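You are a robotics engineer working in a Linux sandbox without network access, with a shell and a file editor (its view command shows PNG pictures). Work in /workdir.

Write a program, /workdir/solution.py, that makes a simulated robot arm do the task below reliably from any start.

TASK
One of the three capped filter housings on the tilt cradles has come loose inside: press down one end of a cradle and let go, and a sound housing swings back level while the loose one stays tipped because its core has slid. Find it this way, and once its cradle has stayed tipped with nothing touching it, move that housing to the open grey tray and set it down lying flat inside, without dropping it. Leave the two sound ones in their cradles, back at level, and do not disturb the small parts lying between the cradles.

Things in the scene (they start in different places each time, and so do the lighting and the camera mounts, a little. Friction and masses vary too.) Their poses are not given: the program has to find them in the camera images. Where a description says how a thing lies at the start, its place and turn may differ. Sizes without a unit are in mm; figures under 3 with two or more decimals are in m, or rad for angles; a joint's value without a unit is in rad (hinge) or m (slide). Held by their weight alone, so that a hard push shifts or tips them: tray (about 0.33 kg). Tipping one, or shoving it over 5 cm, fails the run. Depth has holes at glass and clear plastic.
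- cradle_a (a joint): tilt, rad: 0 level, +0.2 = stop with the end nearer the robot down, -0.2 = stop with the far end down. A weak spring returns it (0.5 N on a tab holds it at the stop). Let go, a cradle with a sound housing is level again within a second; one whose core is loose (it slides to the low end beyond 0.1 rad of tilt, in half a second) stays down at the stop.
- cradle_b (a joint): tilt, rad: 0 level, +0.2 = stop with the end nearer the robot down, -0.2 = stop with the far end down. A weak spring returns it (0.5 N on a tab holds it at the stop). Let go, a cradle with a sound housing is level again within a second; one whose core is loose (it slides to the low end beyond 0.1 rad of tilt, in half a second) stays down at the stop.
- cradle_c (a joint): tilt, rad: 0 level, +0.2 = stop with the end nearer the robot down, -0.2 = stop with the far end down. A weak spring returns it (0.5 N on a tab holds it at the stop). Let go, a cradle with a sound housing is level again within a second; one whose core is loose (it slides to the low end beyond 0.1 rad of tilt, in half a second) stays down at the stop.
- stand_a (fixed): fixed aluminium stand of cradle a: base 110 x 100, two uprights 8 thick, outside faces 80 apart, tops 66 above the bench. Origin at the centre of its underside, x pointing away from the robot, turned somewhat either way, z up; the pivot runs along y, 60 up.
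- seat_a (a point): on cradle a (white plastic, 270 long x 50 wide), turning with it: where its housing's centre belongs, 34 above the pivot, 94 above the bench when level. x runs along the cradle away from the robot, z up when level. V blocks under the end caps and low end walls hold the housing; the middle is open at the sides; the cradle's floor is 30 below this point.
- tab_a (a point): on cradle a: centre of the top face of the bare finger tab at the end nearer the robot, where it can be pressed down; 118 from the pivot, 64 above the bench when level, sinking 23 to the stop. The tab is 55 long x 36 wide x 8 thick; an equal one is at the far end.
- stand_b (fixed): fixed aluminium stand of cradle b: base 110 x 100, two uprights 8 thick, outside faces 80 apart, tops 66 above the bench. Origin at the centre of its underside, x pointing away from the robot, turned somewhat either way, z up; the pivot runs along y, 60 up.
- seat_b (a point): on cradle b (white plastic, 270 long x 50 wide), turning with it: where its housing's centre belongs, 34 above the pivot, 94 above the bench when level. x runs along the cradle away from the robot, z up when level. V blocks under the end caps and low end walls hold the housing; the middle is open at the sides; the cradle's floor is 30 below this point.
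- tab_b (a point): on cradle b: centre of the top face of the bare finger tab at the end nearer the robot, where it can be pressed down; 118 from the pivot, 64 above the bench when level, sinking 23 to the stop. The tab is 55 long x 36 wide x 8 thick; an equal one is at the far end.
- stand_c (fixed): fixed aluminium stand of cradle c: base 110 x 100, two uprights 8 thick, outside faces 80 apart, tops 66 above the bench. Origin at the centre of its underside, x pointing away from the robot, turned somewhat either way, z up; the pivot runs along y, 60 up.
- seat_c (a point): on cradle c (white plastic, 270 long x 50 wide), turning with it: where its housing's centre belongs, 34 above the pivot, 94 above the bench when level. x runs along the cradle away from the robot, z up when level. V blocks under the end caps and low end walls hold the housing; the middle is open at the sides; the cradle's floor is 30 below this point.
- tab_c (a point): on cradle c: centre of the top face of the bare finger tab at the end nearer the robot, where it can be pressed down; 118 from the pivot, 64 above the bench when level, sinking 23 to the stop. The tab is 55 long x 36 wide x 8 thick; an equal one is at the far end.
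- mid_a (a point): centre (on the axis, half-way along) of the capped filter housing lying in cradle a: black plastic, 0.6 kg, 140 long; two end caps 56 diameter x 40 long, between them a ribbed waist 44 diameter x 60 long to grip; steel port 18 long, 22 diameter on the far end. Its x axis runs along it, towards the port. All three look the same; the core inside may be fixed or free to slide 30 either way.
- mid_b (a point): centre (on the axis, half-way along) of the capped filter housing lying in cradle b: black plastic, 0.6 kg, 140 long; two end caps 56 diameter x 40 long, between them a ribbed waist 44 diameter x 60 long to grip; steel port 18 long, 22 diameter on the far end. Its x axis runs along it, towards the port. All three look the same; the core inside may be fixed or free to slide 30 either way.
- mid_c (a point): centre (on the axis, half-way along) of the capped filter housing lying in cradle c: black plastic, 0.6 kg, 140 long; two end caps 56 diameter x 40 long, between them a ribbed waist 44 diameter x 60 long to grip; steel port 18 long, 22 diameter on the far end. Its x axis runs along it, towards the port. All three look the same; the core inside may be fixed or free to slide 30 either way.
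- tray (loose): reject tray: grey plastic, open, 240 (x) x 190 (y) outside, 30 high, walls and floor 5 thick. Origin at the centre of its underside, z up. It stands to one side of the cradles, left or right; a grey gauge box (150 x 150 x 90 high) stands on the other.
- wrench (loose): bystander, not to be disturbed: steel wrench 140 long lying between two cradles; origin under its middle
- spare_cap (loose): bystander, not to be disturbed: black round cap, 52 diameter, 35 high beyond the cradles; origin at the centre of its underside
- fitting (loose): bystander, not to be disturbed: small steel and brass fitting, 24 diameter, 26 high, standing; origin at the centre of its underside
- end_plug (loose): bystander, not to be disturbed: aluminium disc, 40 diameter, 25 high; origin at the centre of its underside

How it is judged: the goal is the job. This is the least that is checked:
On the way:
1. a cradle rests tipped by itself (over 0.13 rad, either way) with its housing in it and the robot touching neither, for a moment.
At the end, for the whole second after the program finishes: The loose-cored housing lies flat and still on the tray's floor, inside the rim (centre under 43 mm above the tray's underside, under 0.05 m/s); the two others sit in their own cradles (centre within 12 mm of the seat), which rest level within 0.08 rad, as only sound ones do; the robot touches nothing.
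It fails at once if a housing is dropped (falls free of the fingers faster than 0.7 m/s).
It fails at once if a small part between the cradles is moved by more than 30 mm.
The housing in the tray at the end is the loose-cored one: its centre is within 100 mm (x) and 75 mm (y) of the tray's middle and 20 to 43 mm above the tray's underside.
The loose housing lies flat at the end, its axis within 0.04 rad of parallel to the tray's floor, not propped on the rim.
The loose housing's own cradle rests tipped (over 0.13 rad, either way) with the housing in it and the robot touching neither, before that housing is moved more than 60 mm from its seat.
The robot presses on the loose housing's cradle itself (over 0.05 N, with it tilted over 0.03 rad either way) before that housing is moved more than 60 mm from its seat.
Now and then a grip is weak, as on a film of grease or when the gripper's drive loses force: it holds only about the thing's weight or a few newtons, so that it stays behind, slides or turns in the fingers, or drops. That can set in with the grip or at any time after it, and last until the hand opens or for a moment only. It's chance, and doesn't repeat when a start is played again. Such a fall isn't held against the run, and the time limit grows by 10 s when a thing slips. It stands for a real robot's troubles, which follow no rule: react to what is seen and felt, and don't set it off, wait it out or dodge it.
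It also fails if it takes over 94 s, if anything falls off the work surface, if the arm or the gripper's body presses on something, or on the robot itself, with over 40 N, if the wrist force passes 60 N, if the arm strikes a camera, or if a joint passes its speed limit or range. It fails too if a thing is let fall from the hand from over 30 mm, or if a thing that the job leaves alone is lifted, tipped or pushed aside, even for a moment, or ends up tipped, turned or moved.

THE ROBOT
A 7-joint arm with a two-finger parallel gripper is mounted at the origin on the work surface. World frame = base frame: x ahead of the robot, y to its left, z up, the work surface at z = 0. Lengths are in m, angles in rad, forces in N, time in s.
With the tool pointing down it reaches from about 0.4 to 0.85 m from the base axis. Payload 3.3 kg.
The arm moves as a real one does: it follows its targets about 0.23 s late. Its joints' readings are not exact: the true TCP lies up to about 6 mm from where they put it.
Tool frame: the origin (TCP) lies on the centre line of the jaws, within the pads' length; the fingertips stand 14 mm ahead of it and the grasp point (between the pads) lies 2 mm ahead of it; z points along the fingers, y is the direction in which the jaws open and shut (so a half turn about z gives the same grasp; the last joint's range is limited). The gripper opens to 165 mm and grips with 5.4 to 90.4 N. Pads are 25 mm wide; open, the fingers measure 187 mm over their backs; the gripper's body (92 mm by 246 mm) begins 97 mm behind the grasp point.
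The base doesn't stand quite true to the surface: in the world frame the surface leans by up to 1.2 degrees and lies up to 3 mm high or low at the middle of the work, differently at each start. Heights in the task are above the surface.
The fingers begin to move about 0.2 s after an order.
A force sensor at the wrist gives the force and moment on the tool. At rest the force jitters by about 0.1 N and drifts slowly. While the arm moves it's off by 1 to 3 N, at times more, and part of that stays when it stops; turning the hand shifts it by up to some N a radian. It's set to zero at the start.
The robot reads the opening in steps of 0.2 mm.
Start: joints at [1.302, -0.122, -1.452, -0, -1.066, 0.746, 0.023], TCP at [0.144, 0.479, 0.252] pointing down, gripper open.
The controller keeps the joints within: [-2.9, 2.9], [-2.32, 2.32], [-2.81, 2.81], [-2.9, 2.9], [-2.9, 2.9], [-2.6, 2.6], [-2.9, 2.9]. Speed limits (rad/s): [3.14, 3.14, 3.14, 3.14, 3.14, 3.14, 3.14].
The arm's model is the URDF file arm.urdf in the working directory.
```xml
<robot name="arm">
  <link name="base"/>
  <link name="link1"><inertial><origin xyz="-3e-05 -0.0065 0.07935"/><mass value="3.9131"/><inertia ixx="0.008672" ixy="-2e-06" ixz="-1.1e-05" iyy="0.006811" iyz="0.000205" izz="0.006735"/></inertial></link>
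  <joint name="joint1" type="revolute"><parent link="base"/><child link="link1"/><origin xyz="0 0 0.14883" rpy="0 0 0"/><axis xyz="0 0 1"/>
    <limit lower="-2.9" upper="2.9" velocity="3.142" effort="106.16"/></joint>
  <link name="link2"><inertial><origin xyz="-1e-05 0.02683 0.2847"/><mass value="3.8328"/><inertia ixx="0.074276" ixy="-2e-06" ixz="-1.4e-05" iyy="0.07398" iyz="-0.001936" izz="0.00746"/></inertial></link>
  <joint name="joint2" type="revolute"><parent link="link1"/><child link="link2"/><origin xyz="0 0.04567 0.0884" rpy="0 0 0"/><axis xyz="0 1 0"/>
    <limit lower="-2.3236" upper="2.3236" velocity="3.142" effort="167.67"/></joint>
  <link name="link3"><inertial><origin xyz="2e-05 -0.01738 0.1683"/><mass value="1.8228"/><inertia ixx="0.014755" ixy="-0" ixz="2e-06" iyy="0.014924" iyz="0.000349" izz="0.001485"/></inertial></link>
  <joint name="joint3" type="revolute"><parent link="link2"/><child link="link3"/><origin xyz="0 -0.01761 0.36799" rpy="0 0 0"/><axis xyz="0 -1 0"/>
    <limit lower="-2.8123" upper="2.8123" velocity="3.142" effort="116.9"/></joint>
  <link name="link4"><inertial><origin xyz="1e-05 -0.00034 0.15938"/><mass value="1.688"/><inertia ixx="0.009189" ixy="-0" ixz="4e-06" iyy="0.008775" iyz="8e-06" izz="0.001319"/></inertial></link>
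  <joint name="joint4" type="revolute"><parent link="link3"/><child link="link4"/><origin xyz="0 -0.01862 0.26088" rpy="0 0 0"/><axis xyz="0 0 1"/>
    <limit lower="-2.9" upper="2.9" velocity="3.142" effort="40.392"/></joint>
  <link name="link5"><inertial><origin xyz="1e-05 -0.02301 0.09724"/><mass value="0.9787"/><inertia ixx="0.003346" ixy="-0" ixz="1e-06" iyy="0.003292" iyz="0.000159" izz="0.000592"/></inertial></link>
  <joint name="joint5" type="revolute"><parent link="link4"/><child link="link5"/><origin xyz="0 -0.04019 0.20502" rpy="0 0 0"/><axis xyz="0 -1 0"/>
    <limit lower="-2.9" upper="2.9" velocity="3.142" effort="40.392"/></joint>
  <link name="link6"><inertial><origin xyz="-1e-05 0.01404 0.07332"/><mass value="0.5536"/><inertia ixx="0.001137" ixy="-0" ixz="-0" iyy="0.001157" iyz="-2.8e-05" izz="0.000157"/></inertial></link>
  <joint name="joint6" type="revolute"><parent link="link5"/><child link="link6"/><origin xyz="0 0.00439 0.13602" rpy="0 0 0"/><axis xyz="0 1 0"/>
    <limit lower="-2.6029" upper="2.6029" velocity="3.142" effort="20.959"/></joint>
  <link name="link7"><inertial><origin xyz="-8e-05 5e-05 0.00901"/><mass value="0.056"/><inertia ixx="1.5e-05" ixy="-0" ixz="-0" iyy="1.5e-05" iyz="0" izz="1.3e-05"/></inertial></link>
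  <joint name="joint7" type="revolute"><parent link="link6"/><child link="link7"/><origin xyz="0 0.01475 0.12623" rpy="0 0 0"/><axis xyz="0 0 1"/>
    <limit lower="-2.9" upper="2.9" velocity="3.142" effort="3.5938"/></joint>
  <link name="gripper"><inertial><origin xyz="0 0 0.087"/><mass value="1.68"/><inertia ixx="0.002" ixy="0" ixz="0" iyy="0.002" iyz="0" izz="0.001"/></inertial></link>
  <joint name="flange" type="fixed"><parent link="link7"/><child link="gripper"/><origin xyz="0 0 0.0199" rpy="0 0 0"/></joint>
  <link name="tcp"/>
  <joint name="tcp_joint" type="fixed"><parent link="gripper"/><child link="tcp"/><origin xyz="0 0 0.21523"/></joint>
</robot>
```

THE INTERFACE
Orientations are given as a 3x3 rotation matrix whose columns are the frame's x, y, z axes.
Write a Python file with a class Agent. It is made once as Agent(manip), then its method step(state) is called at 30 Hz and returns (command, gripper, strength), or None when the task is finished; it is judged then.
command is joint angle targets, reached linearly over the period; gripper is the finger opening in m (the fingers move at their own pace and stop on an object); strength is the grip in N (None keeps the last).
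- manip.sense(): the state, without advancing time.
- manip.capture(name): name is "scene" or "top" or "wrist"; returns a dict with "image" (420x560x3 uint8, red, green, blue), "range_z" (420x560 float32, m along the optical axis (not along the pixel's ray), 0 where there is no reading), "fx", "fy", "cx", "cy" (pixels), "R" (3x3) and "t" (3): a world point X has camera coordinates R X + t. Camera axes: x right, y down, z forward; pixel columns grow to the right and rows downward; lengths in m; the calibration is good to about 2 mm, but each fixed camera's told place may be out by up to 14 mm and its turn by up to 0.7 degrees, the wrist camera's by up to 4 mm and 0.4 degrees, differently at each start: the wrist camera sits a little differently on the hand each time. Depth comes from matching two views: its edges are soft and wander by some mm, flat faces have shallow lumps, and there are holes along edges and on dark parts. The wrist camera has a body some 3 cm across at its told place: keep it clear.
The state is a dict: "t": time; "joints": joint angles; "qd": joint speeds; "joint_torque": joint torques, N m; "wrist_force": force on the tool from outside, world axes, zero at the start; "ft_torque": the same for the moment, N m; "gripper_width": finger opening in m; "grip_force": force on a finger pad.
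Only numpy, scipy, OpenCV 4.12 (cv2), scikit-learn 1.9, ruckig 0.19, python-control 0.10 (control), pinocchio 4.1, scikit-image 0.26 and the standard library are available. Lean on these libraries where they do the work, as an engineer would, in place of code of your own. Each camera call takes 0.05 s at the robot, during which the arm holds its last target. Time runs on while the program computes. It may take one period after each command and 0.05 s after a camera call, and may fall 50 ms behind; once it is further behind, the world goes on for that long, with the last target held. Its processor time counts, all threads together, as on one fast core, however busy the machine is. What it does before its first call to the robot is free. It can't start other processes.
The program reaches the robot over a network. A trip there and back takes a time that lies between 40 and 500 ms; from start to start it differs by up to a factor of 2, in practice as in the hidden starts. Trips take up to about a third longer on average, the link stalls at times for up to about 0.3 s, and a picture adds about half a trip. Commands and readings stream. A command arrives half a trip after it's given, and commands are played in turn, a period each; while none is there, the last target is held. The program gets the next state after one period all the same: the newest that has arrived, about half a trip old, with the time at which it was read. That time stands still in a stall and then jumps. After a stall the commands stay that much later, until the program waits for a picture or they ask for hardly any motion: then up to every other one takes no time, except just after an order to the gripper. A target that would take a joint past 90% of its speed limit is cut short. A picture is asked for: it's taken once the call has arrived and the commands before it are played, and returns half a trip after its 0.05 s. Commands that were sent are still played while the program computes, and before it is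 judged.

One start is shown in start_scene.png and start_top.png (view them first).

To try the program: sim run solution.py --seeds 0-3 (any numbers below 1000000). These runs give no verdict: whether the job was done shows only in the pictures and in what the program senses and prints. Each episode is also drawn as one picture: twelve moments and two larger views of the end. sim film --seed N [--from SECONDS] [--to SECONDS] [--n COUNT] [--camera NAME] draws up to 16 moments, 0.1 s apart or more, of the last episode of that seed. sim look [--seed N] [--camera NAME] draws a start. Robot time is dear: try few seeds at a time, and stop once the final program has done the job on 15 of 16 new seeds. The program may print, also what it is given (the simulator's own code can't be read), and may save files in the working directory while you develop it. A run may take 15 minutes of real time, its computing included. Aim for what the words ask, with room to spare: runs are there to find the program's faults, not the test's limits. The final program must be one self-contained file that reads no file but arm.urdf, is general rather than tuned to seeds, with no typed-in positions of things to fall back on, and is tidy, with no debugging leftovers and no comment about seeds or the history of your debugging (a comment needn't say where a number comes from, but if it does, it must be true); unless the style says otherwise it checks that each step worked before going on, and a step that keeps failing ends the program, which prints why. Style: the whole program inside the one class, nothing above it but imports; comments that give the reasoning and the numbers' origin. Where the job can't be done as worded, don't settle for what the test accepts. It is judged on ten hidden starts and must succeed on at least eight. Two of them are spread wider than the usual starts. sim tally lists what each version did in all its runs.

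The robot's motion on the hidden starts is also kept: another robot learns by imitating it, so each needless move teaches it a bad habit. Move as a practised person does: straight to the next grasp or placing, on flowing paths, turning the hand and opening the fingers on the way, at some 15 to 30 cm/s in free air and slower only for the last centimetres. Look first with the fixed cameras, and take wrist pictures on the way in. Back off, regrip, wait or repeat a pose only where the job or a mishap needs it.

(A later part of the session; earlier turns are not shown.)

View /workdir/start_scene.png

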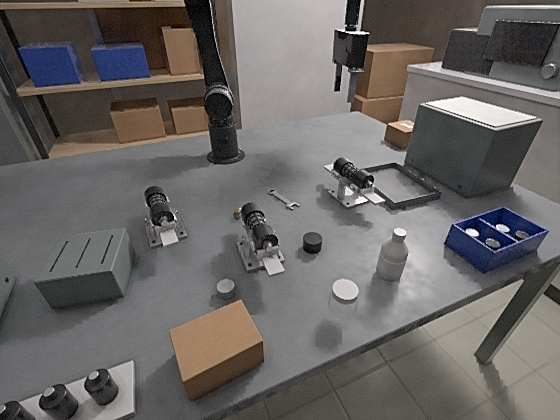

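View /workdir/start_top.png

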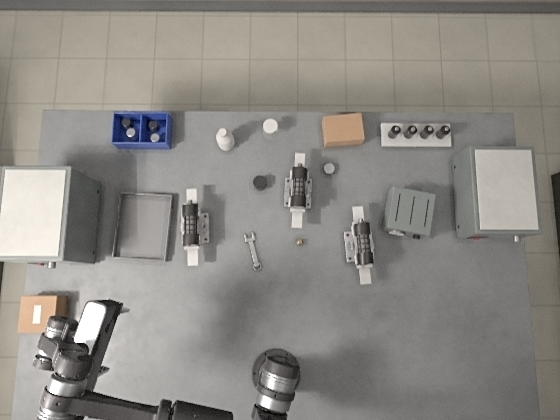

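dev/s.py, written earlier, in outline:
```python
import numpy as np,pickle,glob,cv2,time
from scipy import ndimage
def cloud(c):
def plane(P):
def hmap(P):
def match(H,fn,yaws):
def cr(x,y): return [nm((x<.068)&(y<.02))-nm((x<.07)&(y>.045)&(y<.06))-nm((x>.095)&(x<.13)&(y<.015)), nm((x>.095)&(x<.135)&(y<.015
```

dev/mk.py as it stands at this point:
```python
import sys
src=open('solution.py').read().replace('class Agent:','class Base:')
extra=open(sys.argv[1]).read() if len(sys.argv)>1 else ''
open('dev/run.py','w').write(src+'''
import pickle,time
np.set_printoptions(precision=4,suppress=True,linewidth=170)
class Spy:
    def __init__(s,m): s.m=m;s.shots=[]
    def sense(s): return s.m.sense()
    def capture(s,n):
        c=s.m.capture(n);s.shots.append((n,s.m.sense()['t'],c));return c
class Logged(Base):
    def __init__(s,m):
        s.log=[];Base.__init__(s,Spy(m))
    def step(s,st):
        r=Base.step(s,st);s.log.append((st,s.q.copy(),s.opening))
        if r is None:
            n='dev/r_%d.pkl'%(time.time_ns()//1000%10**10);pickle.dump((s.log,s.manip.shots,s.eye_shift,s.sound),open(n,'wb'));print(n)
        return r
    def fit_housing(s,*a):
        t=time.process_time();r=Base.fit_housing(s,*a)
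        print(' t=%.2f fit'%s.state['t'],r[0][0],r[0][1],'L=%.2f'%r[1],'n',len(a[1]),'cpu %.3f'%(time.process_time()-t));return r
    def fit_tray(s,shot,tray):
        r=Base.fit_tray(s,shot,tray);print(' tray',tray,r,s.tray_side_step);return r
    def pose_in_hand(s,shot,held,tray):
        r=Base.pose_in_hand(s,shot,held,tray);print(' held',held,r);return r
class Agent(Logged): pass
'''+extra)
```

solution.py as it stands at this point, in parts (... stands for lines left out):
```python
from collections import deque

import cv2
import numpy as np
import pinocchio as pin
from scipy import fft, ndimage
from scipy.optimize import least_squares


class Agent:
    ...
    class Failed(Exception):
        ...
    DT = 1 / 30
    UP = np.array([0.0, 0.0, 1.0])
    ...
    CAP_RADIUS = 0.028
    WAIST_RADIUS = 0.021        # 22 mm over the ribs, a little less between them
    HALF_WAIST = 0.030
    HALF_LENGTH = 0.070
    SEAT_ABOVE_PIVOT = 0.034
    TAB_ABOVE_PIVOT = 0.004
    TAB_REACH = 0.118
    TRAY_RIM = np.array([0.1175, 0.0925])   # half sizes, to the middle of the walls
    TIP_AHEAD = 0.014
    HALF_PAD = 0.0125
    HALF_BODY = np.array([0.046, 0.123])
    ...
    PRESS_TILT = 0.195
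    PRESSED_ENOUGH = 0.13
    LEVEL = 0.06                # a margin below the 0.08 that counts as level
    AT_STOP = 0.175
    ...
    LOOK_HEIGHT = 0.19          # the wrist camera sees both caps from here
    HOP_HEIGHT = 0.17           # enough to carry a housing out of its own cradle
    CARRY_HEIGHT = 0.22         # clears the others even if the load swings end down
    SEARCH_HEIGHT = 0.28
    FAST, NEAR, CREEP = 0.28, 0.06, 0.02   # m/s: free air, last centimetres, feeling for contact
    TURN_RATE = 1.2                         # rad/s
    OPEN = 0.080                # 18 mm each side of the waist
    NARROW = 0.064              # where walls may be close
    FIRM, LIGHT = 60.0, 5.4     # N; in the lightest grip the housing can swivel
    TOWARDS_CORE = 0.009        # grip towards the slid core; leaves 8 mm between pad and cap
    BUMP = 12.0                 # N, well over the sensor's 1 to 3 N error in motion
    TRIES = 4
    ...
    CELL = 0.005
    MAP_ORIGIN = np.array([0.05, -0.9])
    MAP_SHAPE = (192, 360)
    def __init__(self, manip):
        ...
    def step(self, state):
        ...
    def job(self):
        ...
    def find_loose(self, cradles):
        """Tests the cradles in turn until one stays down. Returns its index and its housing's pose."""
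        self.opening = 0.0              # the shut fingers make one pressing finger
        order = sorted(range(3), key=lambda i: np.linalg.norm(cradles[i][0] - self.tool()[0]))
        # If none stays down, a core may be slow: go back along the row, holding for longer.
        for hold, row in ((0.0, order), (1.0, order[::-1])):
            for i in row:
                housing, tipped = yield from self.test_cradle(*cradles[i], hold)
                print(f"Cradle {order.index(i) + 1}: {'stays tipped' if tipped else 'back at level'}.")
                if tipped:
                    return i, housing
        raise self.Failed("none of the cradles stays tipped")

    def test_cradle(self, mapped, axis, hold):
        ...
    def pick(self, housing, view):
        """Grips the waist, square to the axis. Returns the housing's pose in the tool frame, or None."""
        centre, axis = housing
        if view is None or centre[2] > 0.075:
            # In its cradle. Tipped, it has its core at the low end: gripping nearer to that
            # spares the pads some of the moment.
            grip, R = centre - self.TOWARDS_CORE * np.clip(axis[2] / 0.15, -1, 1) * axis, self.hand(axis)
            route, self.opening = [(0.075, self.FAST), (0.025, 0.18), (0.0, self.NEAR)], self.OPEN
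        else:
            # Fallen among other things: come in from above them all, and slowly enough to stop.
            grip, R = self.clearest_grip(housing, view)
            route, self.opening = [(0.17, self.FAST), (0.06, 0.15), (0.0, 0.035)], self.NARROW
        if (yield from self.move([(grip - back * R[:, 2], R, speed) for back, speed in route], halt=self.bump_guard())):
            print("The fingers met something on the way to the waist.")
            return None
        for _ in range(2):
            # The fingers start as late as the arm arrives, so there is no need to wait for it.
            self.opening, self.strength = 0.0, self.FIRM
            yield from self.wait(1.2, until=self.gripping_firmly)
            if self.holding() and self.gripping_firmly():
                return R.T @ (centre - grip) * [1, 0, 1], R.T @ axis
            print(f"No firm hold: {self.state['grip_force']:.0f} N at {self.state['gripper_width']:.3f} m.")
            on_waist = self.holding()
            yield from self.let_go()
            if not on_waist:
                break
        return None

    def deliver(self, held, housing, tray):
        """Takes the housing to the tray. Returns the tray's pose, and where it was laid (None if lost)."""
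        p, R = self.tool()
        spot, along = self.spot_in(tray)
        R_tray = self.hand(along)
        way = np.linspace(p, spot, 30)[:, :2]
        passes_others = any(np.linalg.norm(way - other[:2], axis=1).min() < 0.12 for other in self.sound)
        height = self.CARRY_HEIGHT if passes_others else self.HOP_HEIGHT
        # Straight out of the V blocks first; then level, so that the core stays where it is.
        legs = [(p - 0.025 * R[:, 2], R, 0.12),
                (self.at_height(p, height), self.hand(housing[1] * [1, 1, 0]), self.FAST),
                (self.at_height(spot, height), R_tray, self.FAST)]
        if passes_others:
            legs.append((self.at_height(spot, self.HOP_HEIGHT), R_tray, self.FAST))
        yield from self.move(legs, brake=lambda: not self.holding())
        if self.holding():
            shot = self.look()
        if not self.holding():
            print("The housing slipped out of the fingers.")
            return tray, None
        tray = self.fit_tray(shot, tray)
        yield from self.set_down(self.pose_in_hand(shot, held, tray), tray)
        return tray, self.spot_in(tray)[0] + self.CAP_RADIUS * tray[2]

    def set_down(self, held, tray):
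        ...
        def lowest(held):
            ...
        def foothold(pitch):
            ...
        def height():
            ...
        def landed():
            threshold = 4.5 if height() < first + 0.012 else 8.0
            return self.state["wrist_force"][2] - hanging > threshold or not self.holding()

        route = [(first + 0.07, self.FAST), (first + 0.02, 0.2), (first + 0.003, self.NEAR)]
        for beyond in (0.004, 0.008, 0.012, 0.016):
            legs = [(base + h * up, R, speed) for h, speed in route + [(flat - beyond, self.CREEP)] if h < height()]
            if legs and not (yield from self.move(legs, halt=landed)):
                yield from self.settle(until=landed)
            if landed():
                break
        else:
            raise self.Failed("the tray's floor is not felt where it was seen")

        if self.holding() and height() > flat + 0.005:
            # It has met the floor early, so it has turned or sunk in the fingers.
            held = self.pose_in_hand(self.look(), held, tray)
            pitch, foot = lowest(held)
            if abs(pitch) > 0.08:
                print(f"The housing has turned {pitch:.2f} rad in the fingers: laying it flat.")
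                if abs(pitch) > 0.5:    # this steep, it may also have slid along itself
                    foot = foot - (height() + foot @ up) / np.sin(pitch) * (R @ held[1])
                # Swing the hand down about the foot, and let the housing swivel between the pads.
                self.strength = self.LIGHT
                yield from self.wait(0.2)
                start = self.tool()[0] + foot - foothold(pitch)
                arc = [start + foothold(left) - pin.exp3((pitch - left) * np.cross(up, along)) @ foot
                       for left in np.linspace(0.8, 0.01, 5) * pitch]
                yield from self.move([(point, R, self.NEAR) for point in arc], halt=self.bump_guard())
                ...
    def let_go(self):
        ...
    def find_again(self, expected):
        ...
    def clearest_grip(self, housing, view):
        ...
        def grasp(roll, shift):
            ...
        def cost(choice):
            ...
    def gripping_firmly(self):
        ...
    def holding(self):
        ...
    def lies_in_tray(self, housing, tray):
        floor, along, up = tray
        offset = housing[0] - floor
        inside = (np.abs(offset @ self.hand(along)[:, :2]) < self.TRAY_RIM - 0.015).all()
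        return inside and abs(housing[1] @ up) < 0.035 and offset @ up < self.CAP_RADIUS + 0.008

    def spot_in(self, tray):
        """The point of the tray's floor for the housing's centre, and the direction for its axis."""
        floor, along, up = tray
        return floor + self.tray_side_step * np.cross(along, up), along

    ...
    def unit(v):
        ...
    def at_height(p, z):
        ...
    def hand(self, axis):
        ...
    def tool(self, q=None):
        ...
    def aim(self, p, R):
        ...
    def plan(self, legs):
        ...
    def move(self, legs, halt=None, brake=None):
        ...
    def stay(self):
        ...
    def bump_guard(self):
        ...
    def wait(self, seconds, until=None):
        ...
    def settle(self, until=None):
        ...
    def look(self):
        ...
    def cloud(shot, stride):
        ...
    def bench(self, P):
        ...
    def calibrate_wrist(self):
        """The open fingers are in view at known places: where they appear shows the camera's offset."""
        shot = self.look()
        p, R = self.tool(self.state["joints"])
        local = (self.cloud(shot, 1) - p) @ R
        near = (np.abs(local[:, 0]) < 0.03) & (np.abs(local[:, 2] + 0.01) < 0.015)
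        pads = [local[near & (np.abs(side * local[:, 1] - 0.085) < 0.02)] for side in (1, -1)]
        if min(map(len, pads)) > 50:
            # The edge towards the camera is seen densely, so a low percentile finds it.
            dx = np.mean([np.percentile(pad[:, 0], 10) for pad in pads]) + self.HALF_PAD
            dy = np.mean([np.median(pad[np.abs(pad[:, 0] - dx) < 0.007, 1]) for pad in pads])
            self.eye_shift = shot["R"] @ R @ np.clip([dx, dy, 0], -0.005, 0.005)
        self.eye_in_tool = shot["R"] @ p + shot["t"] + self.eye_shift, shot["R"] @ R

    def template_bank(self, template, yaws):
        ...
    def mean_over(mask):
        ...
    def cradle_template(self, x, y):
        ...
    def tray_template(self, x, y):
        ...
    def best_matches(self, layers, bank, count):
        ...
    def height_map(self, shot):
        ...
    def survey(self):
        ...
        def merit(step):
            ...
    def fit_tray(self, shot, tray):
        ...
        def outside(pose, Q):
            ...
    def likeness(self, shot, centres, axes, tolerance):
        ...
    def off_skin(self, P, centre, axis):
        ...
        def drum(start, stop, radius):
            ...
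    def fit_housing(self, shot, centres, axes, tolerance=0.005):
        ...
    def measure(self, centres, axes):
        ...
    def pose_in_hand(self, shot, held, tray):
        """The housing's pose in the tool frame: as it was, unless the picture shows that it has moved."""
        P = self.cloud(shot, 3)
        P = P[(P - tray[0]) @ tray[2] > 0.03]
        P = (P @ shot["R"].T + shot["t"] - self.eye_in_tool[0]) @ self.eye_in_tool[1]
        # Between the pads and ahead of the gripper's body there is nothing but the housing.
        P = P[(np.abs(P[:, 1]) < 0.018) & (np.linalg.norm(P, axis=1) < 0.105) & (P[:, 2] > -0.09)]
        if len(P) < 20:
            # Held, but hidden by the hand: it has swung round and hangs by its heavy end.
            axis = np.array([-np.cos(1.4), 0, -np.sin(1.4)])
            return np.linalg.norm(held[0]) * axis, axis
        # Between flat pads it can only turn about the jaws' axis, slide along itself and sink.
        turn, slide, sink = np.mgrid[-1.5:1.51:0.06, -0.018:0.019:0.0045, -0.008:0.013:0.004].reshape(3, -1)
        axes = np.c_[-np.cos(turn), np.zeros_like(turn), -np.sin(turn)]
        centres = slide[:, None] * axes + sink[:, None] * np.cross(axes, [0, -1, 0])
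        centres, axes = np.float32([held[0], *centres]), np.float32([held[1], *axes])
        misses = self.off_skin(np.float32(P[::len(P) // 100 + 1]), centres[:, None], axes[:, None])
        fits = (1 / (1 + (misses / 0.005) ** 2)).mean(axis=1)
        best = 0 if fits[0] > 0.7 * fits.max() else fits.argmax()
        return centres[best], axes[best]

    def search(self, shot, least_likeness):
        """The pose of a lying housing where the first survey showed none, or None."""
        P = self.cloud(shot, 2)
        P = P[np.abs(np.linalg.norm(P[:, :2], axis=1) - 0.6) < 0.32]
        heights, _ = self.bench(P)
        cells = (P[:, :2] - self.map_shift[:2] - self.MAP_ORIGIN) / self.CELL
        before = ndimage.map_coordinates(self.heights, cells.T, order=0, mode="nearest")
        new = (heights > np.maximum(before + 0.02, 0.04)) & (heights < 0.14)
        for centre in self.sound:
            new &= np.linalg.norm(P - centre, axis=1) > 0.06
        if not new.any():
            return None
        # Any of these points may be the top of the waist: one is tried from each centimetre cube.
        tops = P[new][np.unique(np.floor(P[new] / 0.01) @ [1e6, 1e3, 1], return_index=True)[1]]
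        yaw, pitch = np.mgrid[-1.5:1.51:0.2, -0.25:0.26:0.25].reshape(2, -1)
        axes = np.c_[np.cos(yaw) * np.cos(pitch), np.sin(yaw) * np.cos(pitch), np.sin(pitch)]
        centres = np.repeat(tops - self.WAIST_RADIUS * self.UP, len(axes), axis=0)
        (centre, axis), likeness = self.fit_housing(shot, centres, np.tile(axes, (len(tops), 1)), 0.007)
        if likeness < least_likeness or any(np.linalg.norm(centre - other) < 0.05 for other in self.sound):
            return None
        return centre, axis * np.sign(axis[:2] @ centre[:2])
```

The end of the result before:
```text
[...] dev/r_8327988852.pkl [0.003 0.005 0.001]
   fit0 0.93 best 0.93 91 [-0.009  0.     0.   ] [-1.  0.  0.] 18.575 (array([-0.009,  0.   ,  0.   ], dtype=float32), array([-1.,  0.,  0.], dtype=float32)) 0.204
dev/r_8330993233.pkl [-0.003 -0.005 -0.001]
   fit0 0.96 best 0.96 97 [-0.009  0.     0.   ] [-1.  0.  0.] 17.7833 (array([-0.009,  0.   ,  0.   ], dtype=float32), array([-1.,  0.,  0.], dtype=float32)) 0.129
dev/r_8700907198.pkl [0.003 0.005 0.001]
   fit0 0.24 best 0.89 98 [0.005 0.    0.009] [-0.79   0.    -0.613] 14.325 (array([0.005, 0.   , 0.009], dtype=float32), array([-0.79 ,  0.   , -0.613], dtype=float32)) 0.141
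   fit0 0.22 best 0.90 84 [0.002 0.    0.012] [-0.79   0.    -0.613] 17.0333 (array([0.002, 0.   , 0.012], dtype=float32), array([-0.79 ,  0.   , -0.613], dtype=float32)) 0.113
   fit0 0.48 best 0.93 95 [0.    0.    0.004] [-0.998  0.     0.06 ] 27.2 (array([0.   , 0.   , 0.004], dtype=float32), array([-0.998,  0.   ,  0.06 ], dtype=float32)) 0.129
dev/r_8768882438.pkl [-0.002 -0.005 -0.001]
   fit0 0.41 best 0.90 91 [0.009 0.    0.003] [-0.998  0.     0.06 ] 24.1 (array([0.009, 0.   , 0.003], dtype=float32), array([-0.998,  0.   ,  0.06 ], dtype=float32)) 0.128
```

```bash
cd /workdir; python - <<'E'
s=open('solution.py').read()
def rep(a,b):
    global s
    assert s.count(a)==1,a
    s=s.replace(a,b)
def span(a,b,new):
    global s
    i=s.index(a);j=s.index(b,i) if b else len(s);s=s[:i]+new+s[j:]
span("        # Between flat pads it","    def search(",'''        P = P[::len(P) // 100 + 1]

        def fit(centre, axis):
            """Roughly the share of the points that lie within 5 mm of the surface."""
            return (1 / (1 + (self.off_skin(P, centre, axis) / 0.005) ** 2)).mean(axis=-1)

        if fit(*held) > 0.7:
            return held
        # Between flat pads it can only turn about the jaws' axis, slide along itself and sink.
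        turn, slide, sink = np.mgrid[-1.5:1.51:0.06, -0.018:0.019:0.0045, -0.008:0.013:0.004].reshape(3, -1)
        axes = np.c_[-np.cos(turn), np.zeros_like(turn), -np.sin(turn)]
        centres = slide[:, None] * axes + sink[:, None] * np.cross(axes, [0, -1, 0])
        best = fit(centres[:, None], axes[:, None]).argmax()
        return centres[best], axes[best]

''')
rep("-0.005, 0.005)\n        self.eye","-0.006, 0.006)\n        self.eye")
open('solution.py','w').write(s)
E
cat > dev/f_steep.py <<'E'
class Agent(Logged):
    TOWARDS_CORE=-0.014
    done=False
    def deliver(s,held,housing,tray):
        if not s.done:
            s.done=True;s.strength=5.4;p,R=s.tool();al=s.unit(housing[1]*[1,1,0]);g=s.at_height(p,.25)
            yield from s.move([(g,s.hand(al),.2)])
            yield from s.move([(g,s.hand(al*np.cos(.65)-s.UP*np.sin(.65)),.2)]);yield from s.wait(.7)
            s.strength=60;yield from s.wait(.5)
            yield from s.move([(g,s.hand(al),.2)])
        return (yield from Logged.deliver(s,held,housing,tray))
E
python dev/mk.py dev/f_turn.py; sim run dev/run.py --seeds 8;python dev/mk.py dev/f_steep.py; sim run dev/run.py --seeds 1; sim tally
```

```text
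seed 8: ran (23.07 s, 0.46 s of it while the program computed)
  peaks (forces smoothed over 0.04 s; joint_speed as a share of its limit): {'wrist_N': 8.02, 'joint_speed': 0.28}
  printed:
     t=2.66 fit [0.5228 0.2706 0.0973] [ 0.92    0.3919 -0.0065] L=0.83 n 585 cpu 0.048
     t=4.38 fit [0.5171 0.2681 0.0965] [0.9043 0.3891 0.1757] L=0.56 n 14 cpu 0.031
     t=5.34 fit [0.5232 0.2707 0.0973] [ 0.9197  0.3921 -0.0227] L=0.74 n 14 cpu 0.028
    Cradle 1: back at level.
     t=6.62 fit [0.6788 0.0732 0.0971] [ 0.9996  0.028  -0.0086] L=0.84 n 585 cpu 0.032
     t=8.28 fit [0.6717 0.0729 0.0963] [0.9818 0.0269 0.1882] L=0.52 n 14 cpu 0.037
     t=9.24 fit [0.6716 0.0727 0.0962] [0.9809 0.0324 0.1917] L=0.76 n 14 cpu 0.021
    Cradle 2: stays tipped.
     tray (array([0.4338, 0.4832, 0.0081]), array([0.9988, 0.05  , 0.    ]), array([0., 0., 1.])) (array([0.4332, 0.4866, 0.0095]), array([ 0.9999,  0.0147, -0.0076]), array([0.0075, 0.0032, 1.    ])) -0.009999999999999998
     held (array([ 0.014,  0.   , -0.   ]), array([-1.,  0., -0.])) (array([0.0015, 0.    , 0.0119]), array([-0.7518,  0.    , -0.6594]))
     held (array([0.0015, 0.    , 0.0119]), array([-0.7518,  0.    , -0.6594])) (array([0.0015, 0.    , 0.0119]), array([-0.7518,  0.    , -0.6594]))
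    The housing has turned 0.72 rad in the fingers: laying it flat.
     t=21.17 fit [0.4389 0.4951 0.037 ] [ 0.9998  0.0204 -0.0089] L=0.91 n 10800 cpu 0.107
     t=21.69 fit [0.4388 0.4947 0.0368] [ 0.9999  0.0121 -0.0106] L=0.95 n 10656 cpu 0.060
    The loose housing lies flat in the tray.
    dev/r_8948747722.pkl
seed 8 drawn, picture: /workdir/pics/film_18_8.png
1 run
seed 1: ran (24.98 s, 0.61 s of it while the program computed)
  peaks (forces smoothed over 0.04 s; joint_speed as a share of its limit): {'wrist_N': 9.31, 'joint_speed': 0.44}
  printed:
     t=2.32 fit [0.4986 0.2261 0.0992] [ 0.9866 -0.1612 -0.0232] L=0.74 n 585 cpu 0.037
     t=3.98 fit [0.4927 0.2273 0.0983] [ 0.9722 -0.1501  0.1797] L=0.55 n 14 cpu 0.031
     t=4.93 fit [0.4914 0.2273 0.0985] [ 0.9713 -0.1544  0.1808] L=0.81 n 14 cpu 0.035
    Cradle 1: stays tipped.
    The housing slipped out of the fingers.
     t=11.82 fit [0.5908 0.2067 0.0295] [ 0.984   0.0001 -0.1784] L=0.33 n 10320 cpu 0.092
     t=11.82 fit [0.6987 0.2027 0.0441] [ 0.932   0.2965 -0.2087] L=0.57 n 8832 cpu 0.040
     t=13.24 fit [0.6969 0.2053 0.0492] [ 0.916   0.2789 -0.2885] L=0.89 n 12960 cpu 0.116
     t=13.77 fit [0.6973 0.2057 0.0491] [ 0.9185  0.2731 -0.2861] L=0.88 n 13200 cpu 0.080
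    Try 1: the housing is not lying in the tray.
     tray (array([0.4386, 0.4911, 0.0102]), array([ 0.995 , -0.0998,  0.    ]), array([0., 0., 1.])) (array([0.4356, 0.4927, 0.0135]), array([ 0.9956, -0.0919, -0.019 ]), array([ 0.0186, -0.0047,  0.9998])) -0.02
     held (array([-0.01 , -0.   ,  0.006]), array([-1.,  0.,  0.])) (array([-0.01 , -0.   ,  0.006]), array([-1.,  0.,  0.]))
     t=23.59 fit [0.4377 0.5124 0.0402] [ 0.9946 -0.1023 -0.0202] L=0.96 n 13440 cpu 0.096
    The loose housing lies flat in the tray.
    dev/r_9005565551.pkl
seed 1 drawn, picture: /workdir/pics/film_19_1.png
1 run
version 1, dev/grab.py: 6 runs, on seeds 0-5; peak wrist force 0 N, highest fall 0 mm, largest shift of a thing to be left alone 0 mm
version 2, dev/p1.py: 2 runs, on seeds 1-2; peak wrist force 2 N, highest fall 0 mm, largest shift of a thing to be left alone 0 mm
version 3, dev/run.py: 1 runs, on seeds 1; peak wrist force 9 N, highest fall 0 mm, largest shift of a thing to be left alone 0 mm
version 4, dev/run.py: 6 runs, on seeds 2-7; peak wrist force 10 N, highest fall 0 mm, largest shift of a thing to be left alone 0 mm
version 5, dev/run.py: 1 runs, on seeds 8; peak wrist force 10 N, highest fall 0 mm, largest shift of a thing to be left alone 0 mm
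version 6, dev/run.py: 1 runs, on seeds 3; peak wrist force 10 N, highest fall 4 mm, largest shift of a thing to be left alone 0 mm
version 7, dev/run.py: 1 runs, on seeds 8; peak wrist force 8 N, highest fall 0 mm, largest shift of a thing to be left alone 0 mm
version 8, dev/run.py: 1 runs, on seeds 1; peak wrist force 9 N, highest fall 50 mm, largest shift of a thing to be left alone 89 mm
The program as it stands hasn't run.
```

```bash
cd /workdir; python dev/pl.py dev/r_9005565551.pkl; sim film --seed 1 --from 8 --to 20 --n 16 --camera scene
```

View /workdir/dev/a.png

View /workdir/dev/b.png

View /workdir/pics/film_19_1.png

```text
picture: /workdir/pics/part_1_1.png
```

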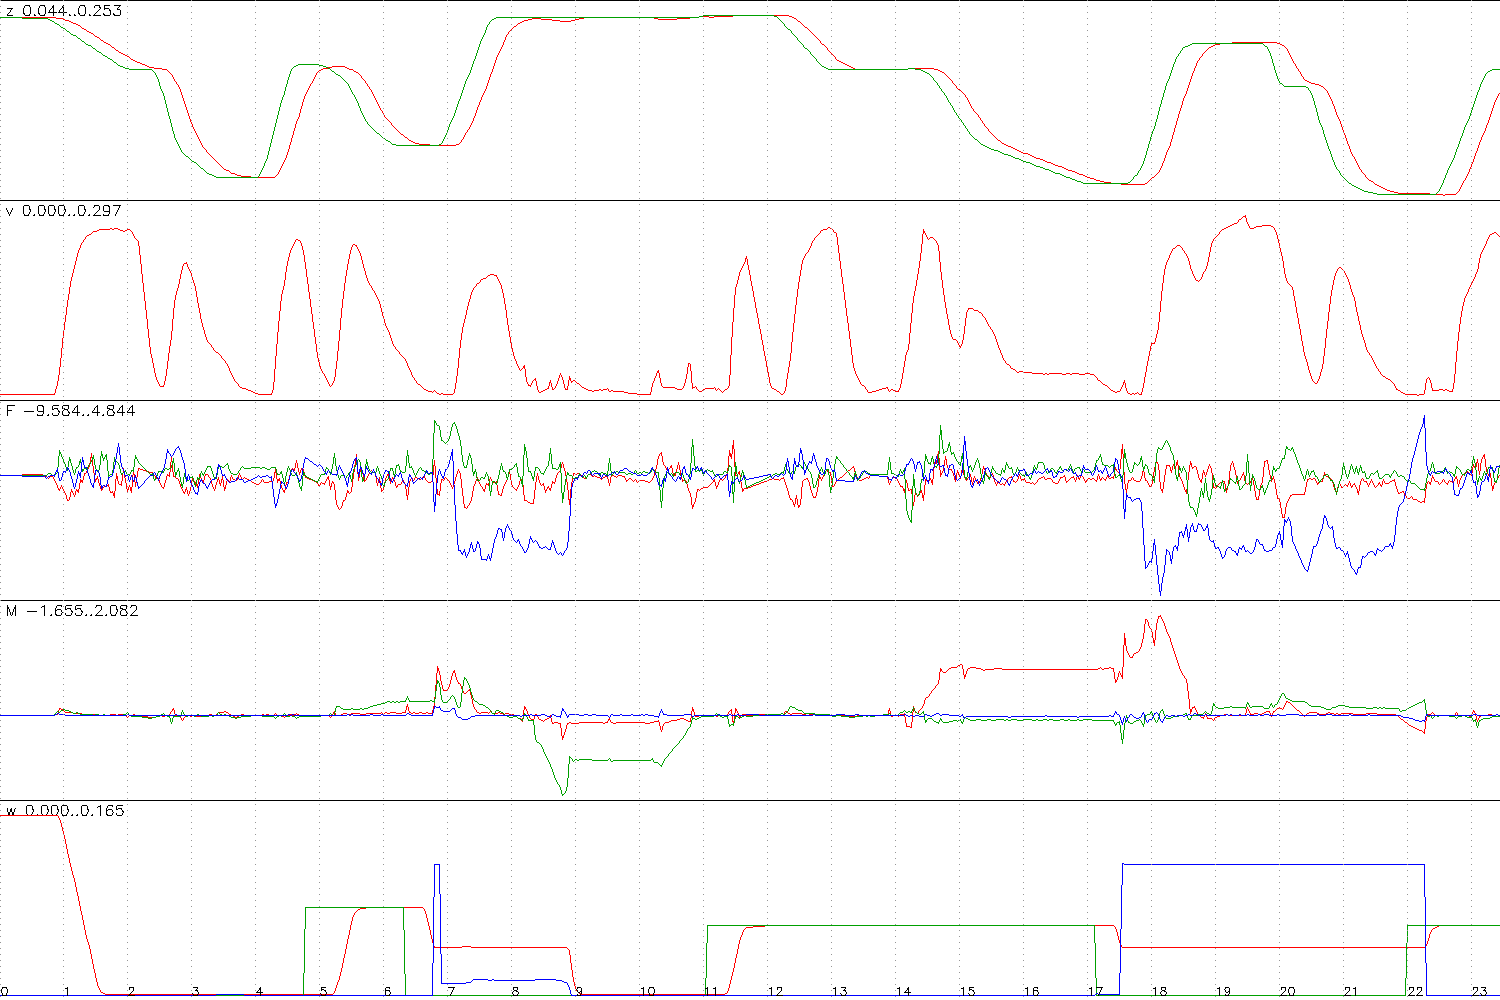

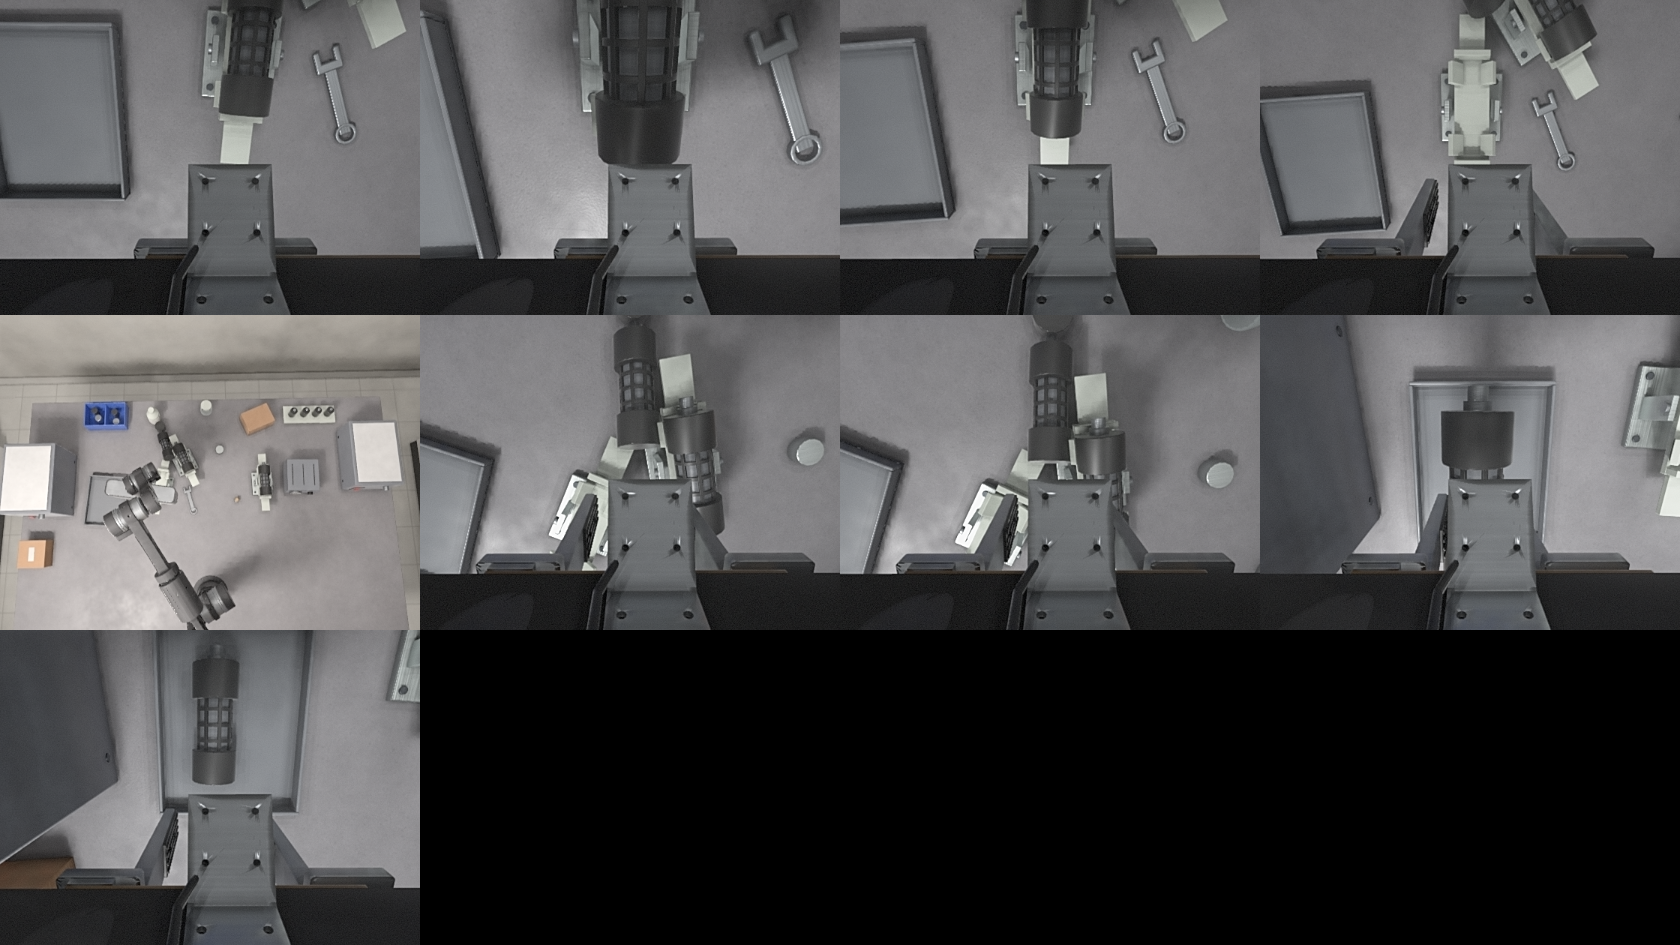

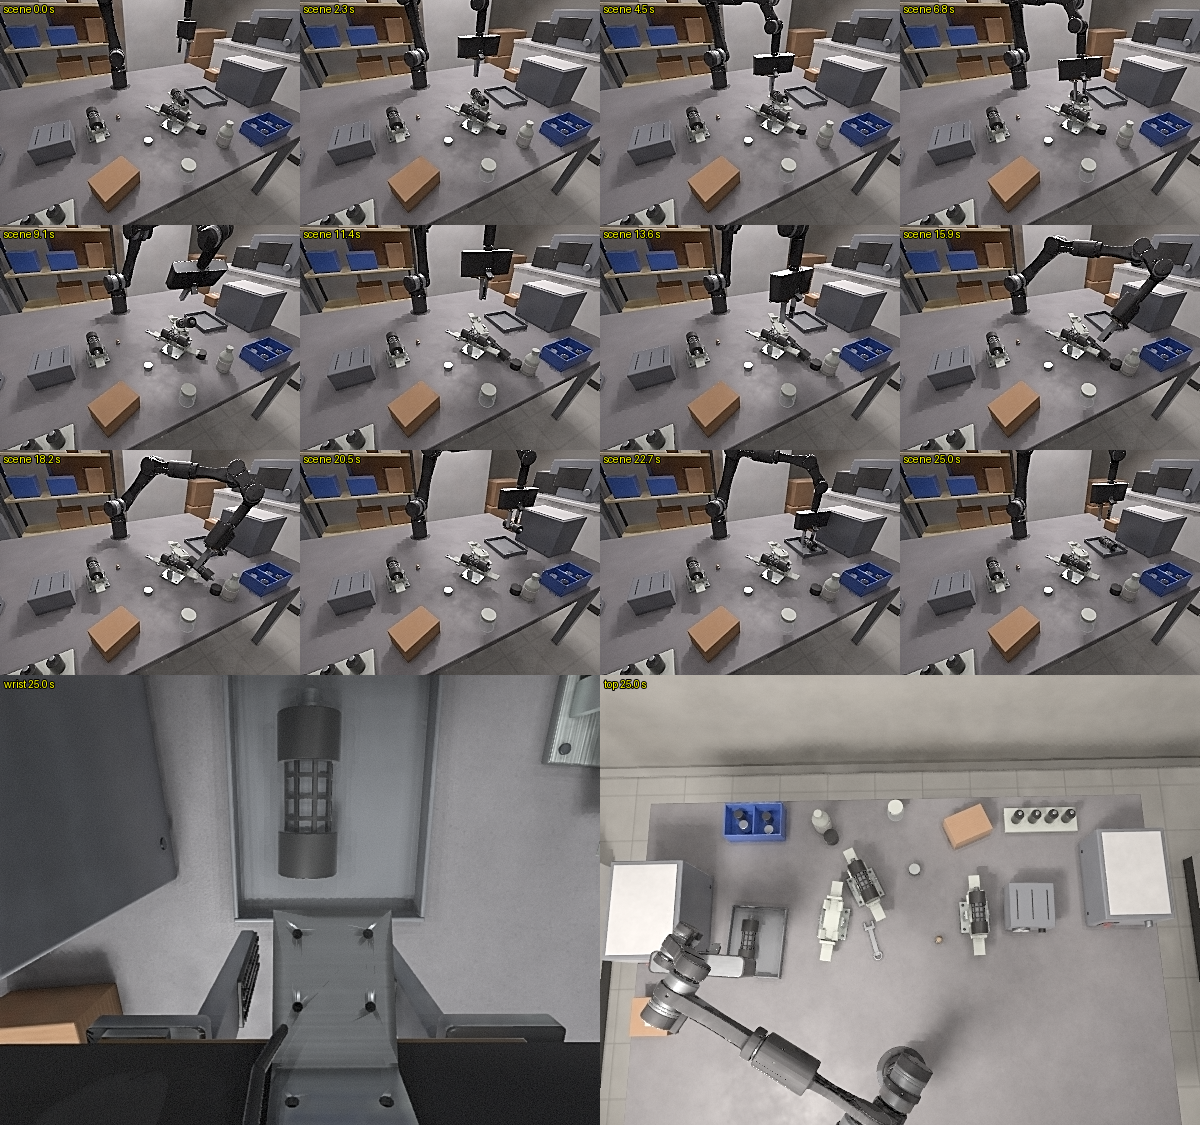

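```bash
cd /workdir; python - <<'E'
s=open('solution.py').read()
def rep(a,b):
    global s
    assert s.count(a)==1,a
    s=s.replace(a,b)
def span(a,b,new):
    global s
    i=s.index(a);j=s.index(b,i) if b else len(s);s=s[:i]+new+s[j:]
rep("self.tray_side_step * np.cross(along, up)","self.tray_side_step * self.hand(along)[:, 1]")
rep("        floor, along, up = tray\n        return floor + self.tray","        floor, along, _ = tray\n        return floor + self.tray")
rep("from collections import deque\n","from collections import deque\nfrom itertools import permutations\n")
span("        order = sorted(range(3)","        # If none stays","""        start = self.tool()[0]
        order = min(permutations(range(3)), key=lambda row: np.linalg.norm(
            np.diff([start] + [cradles[i][0] for i in row], axis=0), axis=1).sum())
""")
rep("""                housing, tipped = yield from self.test_cradle(*cradles[i], hold)
""","""                try:
                    housing, tipped = yield from self.test_cradle(*cradles[i], hold)
                except self.Failed as why:
                    print(f"Testing the cradle again: {why}.")
                    housing, tipped = yield from self.test_cradle(*cradles[i], hold)
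""")
rep("""            yield from self.wait(1.2, until=self.gripping_firmly)
""","""            yield from self.wait(1.5, until=lambda: self.state["grip_force"] > 0.5 or self.state["gripper_width"] < 0.03)
            yield from self.wait(0.15, until=self.gripping_firmly)
""")
rep("""        if self.holding():
            shot = self.look()
        if not self.holding():
            print("The housing slipped out of the fingers.")
            return tray, None
""","""        # Fingers that have lost their drive may stay apart with nothing between them.
        empty = self.state["grip_force"] < 0.3 and np.median(self.recent_lift) > -3.0
        if empty or not self.holding():
            print("The housing slipped out of the fingers.")
            return tray, None
        shot = self.look()
""")
rep("""        if len(P) < 20:
""","""        if len(P) < 20:
""")
rep("""        tray = self.fit_tray(shot, tray)
        yield from self.set_down(self.pose_in_hand(shot, held, tray), tray)
""","""        tray = self.fit_tray(shot, tray)
        if self.holding():
            yield from self.set_down(self.pose_in_hand(shot, held, tray), tray)
""")
open('solution.py','w').write(s)
E
cat > dev/f_steep.py <<'E'
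class Agent(Logged):
    TOWARDS_CORE=-0.014
    done=False
    def pick(s,h,v):
        if not s.done: h=(h[0]-.007*s.UP,h[1])
        return (yield from Logged.pick(s,h,v))
    def deliver(s,held,housing,tray):
        if not s.done:
            # swivel it by resting the far end's weight on a tilted hand, over the tray
            s.done=True;p,R=s.tool();al=tray[1];g=s.at_height(tray[0]-[0,.03,0],.13)
            yield from s.move([(s.at_height(p,.22),R,.2),(s.at_height(g,.22),s.hand(al),.25),(g+.03*s.UP,s.hand(al*np.cos(.8)-s.UP*np.sin(.8)),.2)])
            yield from s.wait(.5)
            s.strength=6;yield from s.wait(.45)
            s.strength=60;yield from s.wait(.5)
            yield from s.move([(g+.04*s.UP,s.hand(al),.2)])
        return (yield from Logged.deliver(s,held,housing,tray))
E
cat > dev/f_stay.py <<'E'
class Agent(Logged):
    done=False
    def deliver(s,held,housing,tray):
        if s.done: return (yield from Logged.deliver(s,held,housing,tray))
        s.done=True;s.opening=.05;yield from s.wait(.3)
        g=Logged.deliver(s,held,housing,tray)
        for k in range(14): next(g);yield
        s.opening=0
        return (yield from g)
E
python dev/mk.py dev/f_steep.py; sim run dev/run.py --seeds 1;python dev/mk.py dev/f_stay.py; sim run dev/run.py --seeds 3
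```

```text
seed 1: ran (17.12 s, 0.17 s of it while the program computed)
  peaks (forces smoothed over 0.04 s; joint_speed as a share of its limit): {'wrist_N': 8.54, 'joint_speed': 0.29}
  printed:
     t=2.03 fit [0.499  0.2259 0.0992] [ 0.987  -0.1589 -0.0226] L=0.73 n 585 cpu 0.039
     t=3.69 fit [0.4935 0.227  0.0985] [ 0.9707 -0.1518  0.1863] L=0.55 n 14 cpu 0.054
     t=4.65 fit [0.4917 0.2271 0.0986] [ 0.9707 -0.1575  0.1813] L=0.78 n 14 cpu 0.022
    Cradle 1: stays tipped.
     tray (array([0.439 , 0.4909, 0.0102]), array([ 0.995 , -0.0998,  0.    ]), array([0., 0., 1.])) (array([0.4366, 0.4911, 0.0134]), array([ 0.996 , -0.0872, -0.0189]), array([ 0.0186, -0.0041,  0.9998])) -0.02
     held (array([0.014, 0.   , 0.   ]), array([-1.,  0., -0.])) (array([ 0.0035, -0.    , -0.0085]), array([-0.9928,  0.    ,  0.1197]))
     t=15.70 fit [0.4387 0.4712 0.0401] [ 0.9954 -0.0942 -0.0192] L=0.97 n 13584 cpu 0.168
    The loose housing lies flat in the tray.
    dev/r_9134736564.pkl
seed 1 drawn, picture: /workdir/pics/film_20_1.png
1 run
seed 3: ran (19.17 s, 0.5 s of it while the program computed)
  peaks (forces smoothed over 0.04 s; joint_speed as a share of its limit): {'wrist_N': 10.08, 'joint_speed': 0.26}
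  printed:
     t=2.71 fit [0.5647 0.0976 0.0991] [ 0.9551 -0.2957  0.0158] L=0.82 n 585 cpu 0.029
     t=4.35 fit [0.5608 0.0989 0.097 ] [ 0.9469 -0.2827  0.1534] L=0.53 n 14 cpu 0.035
     t=5.29 fit [0.5575 0.0997 0.0978] [ 0.9324 -0.29    0.2156] L=0.77 n 14 cpu 0.025
    Cradle 1: stays tipped.
    The housing slipped out of the fingers.
     t=9.35 fit [0.5596 0.0999 0.0988] [ 0.9319 -0.2916  0.2155] L=0.94 n 21744 cpu 0.435
    Try 1: the housing is not lying in the tray.
     tray (array([ 0.4997, -0.4924,  0.0101]), array([ 0.995 , -0.0998,  0.    ]), array([0., 0., 1.])) (array([ 0.5029, -0.4859,  0.0078]), array([ 0.9926, -0.1194,  0.0204]), array([-0.0213, -0.0062,  0.9998])) 0.020000000000000004
     held (array([-0.009,  0.   , -0.   ]), array([-1.,  0.,  0.])) (array([-0.009,  0.   , -0.   ]), array([-1.,  0.,  0.]))
     t=17.73 fit [ 0.5019 -0.4662  0.0346] [ 0.9928 -0.1185  0.0199] L=0.98 n 14688 cpu 0.236
    The loose housing lies flat in the tray.
    dev/r_9181125569.pkl
seed 3 drawn, picture: /workdir/pics/film_21_3.png
1 run
```

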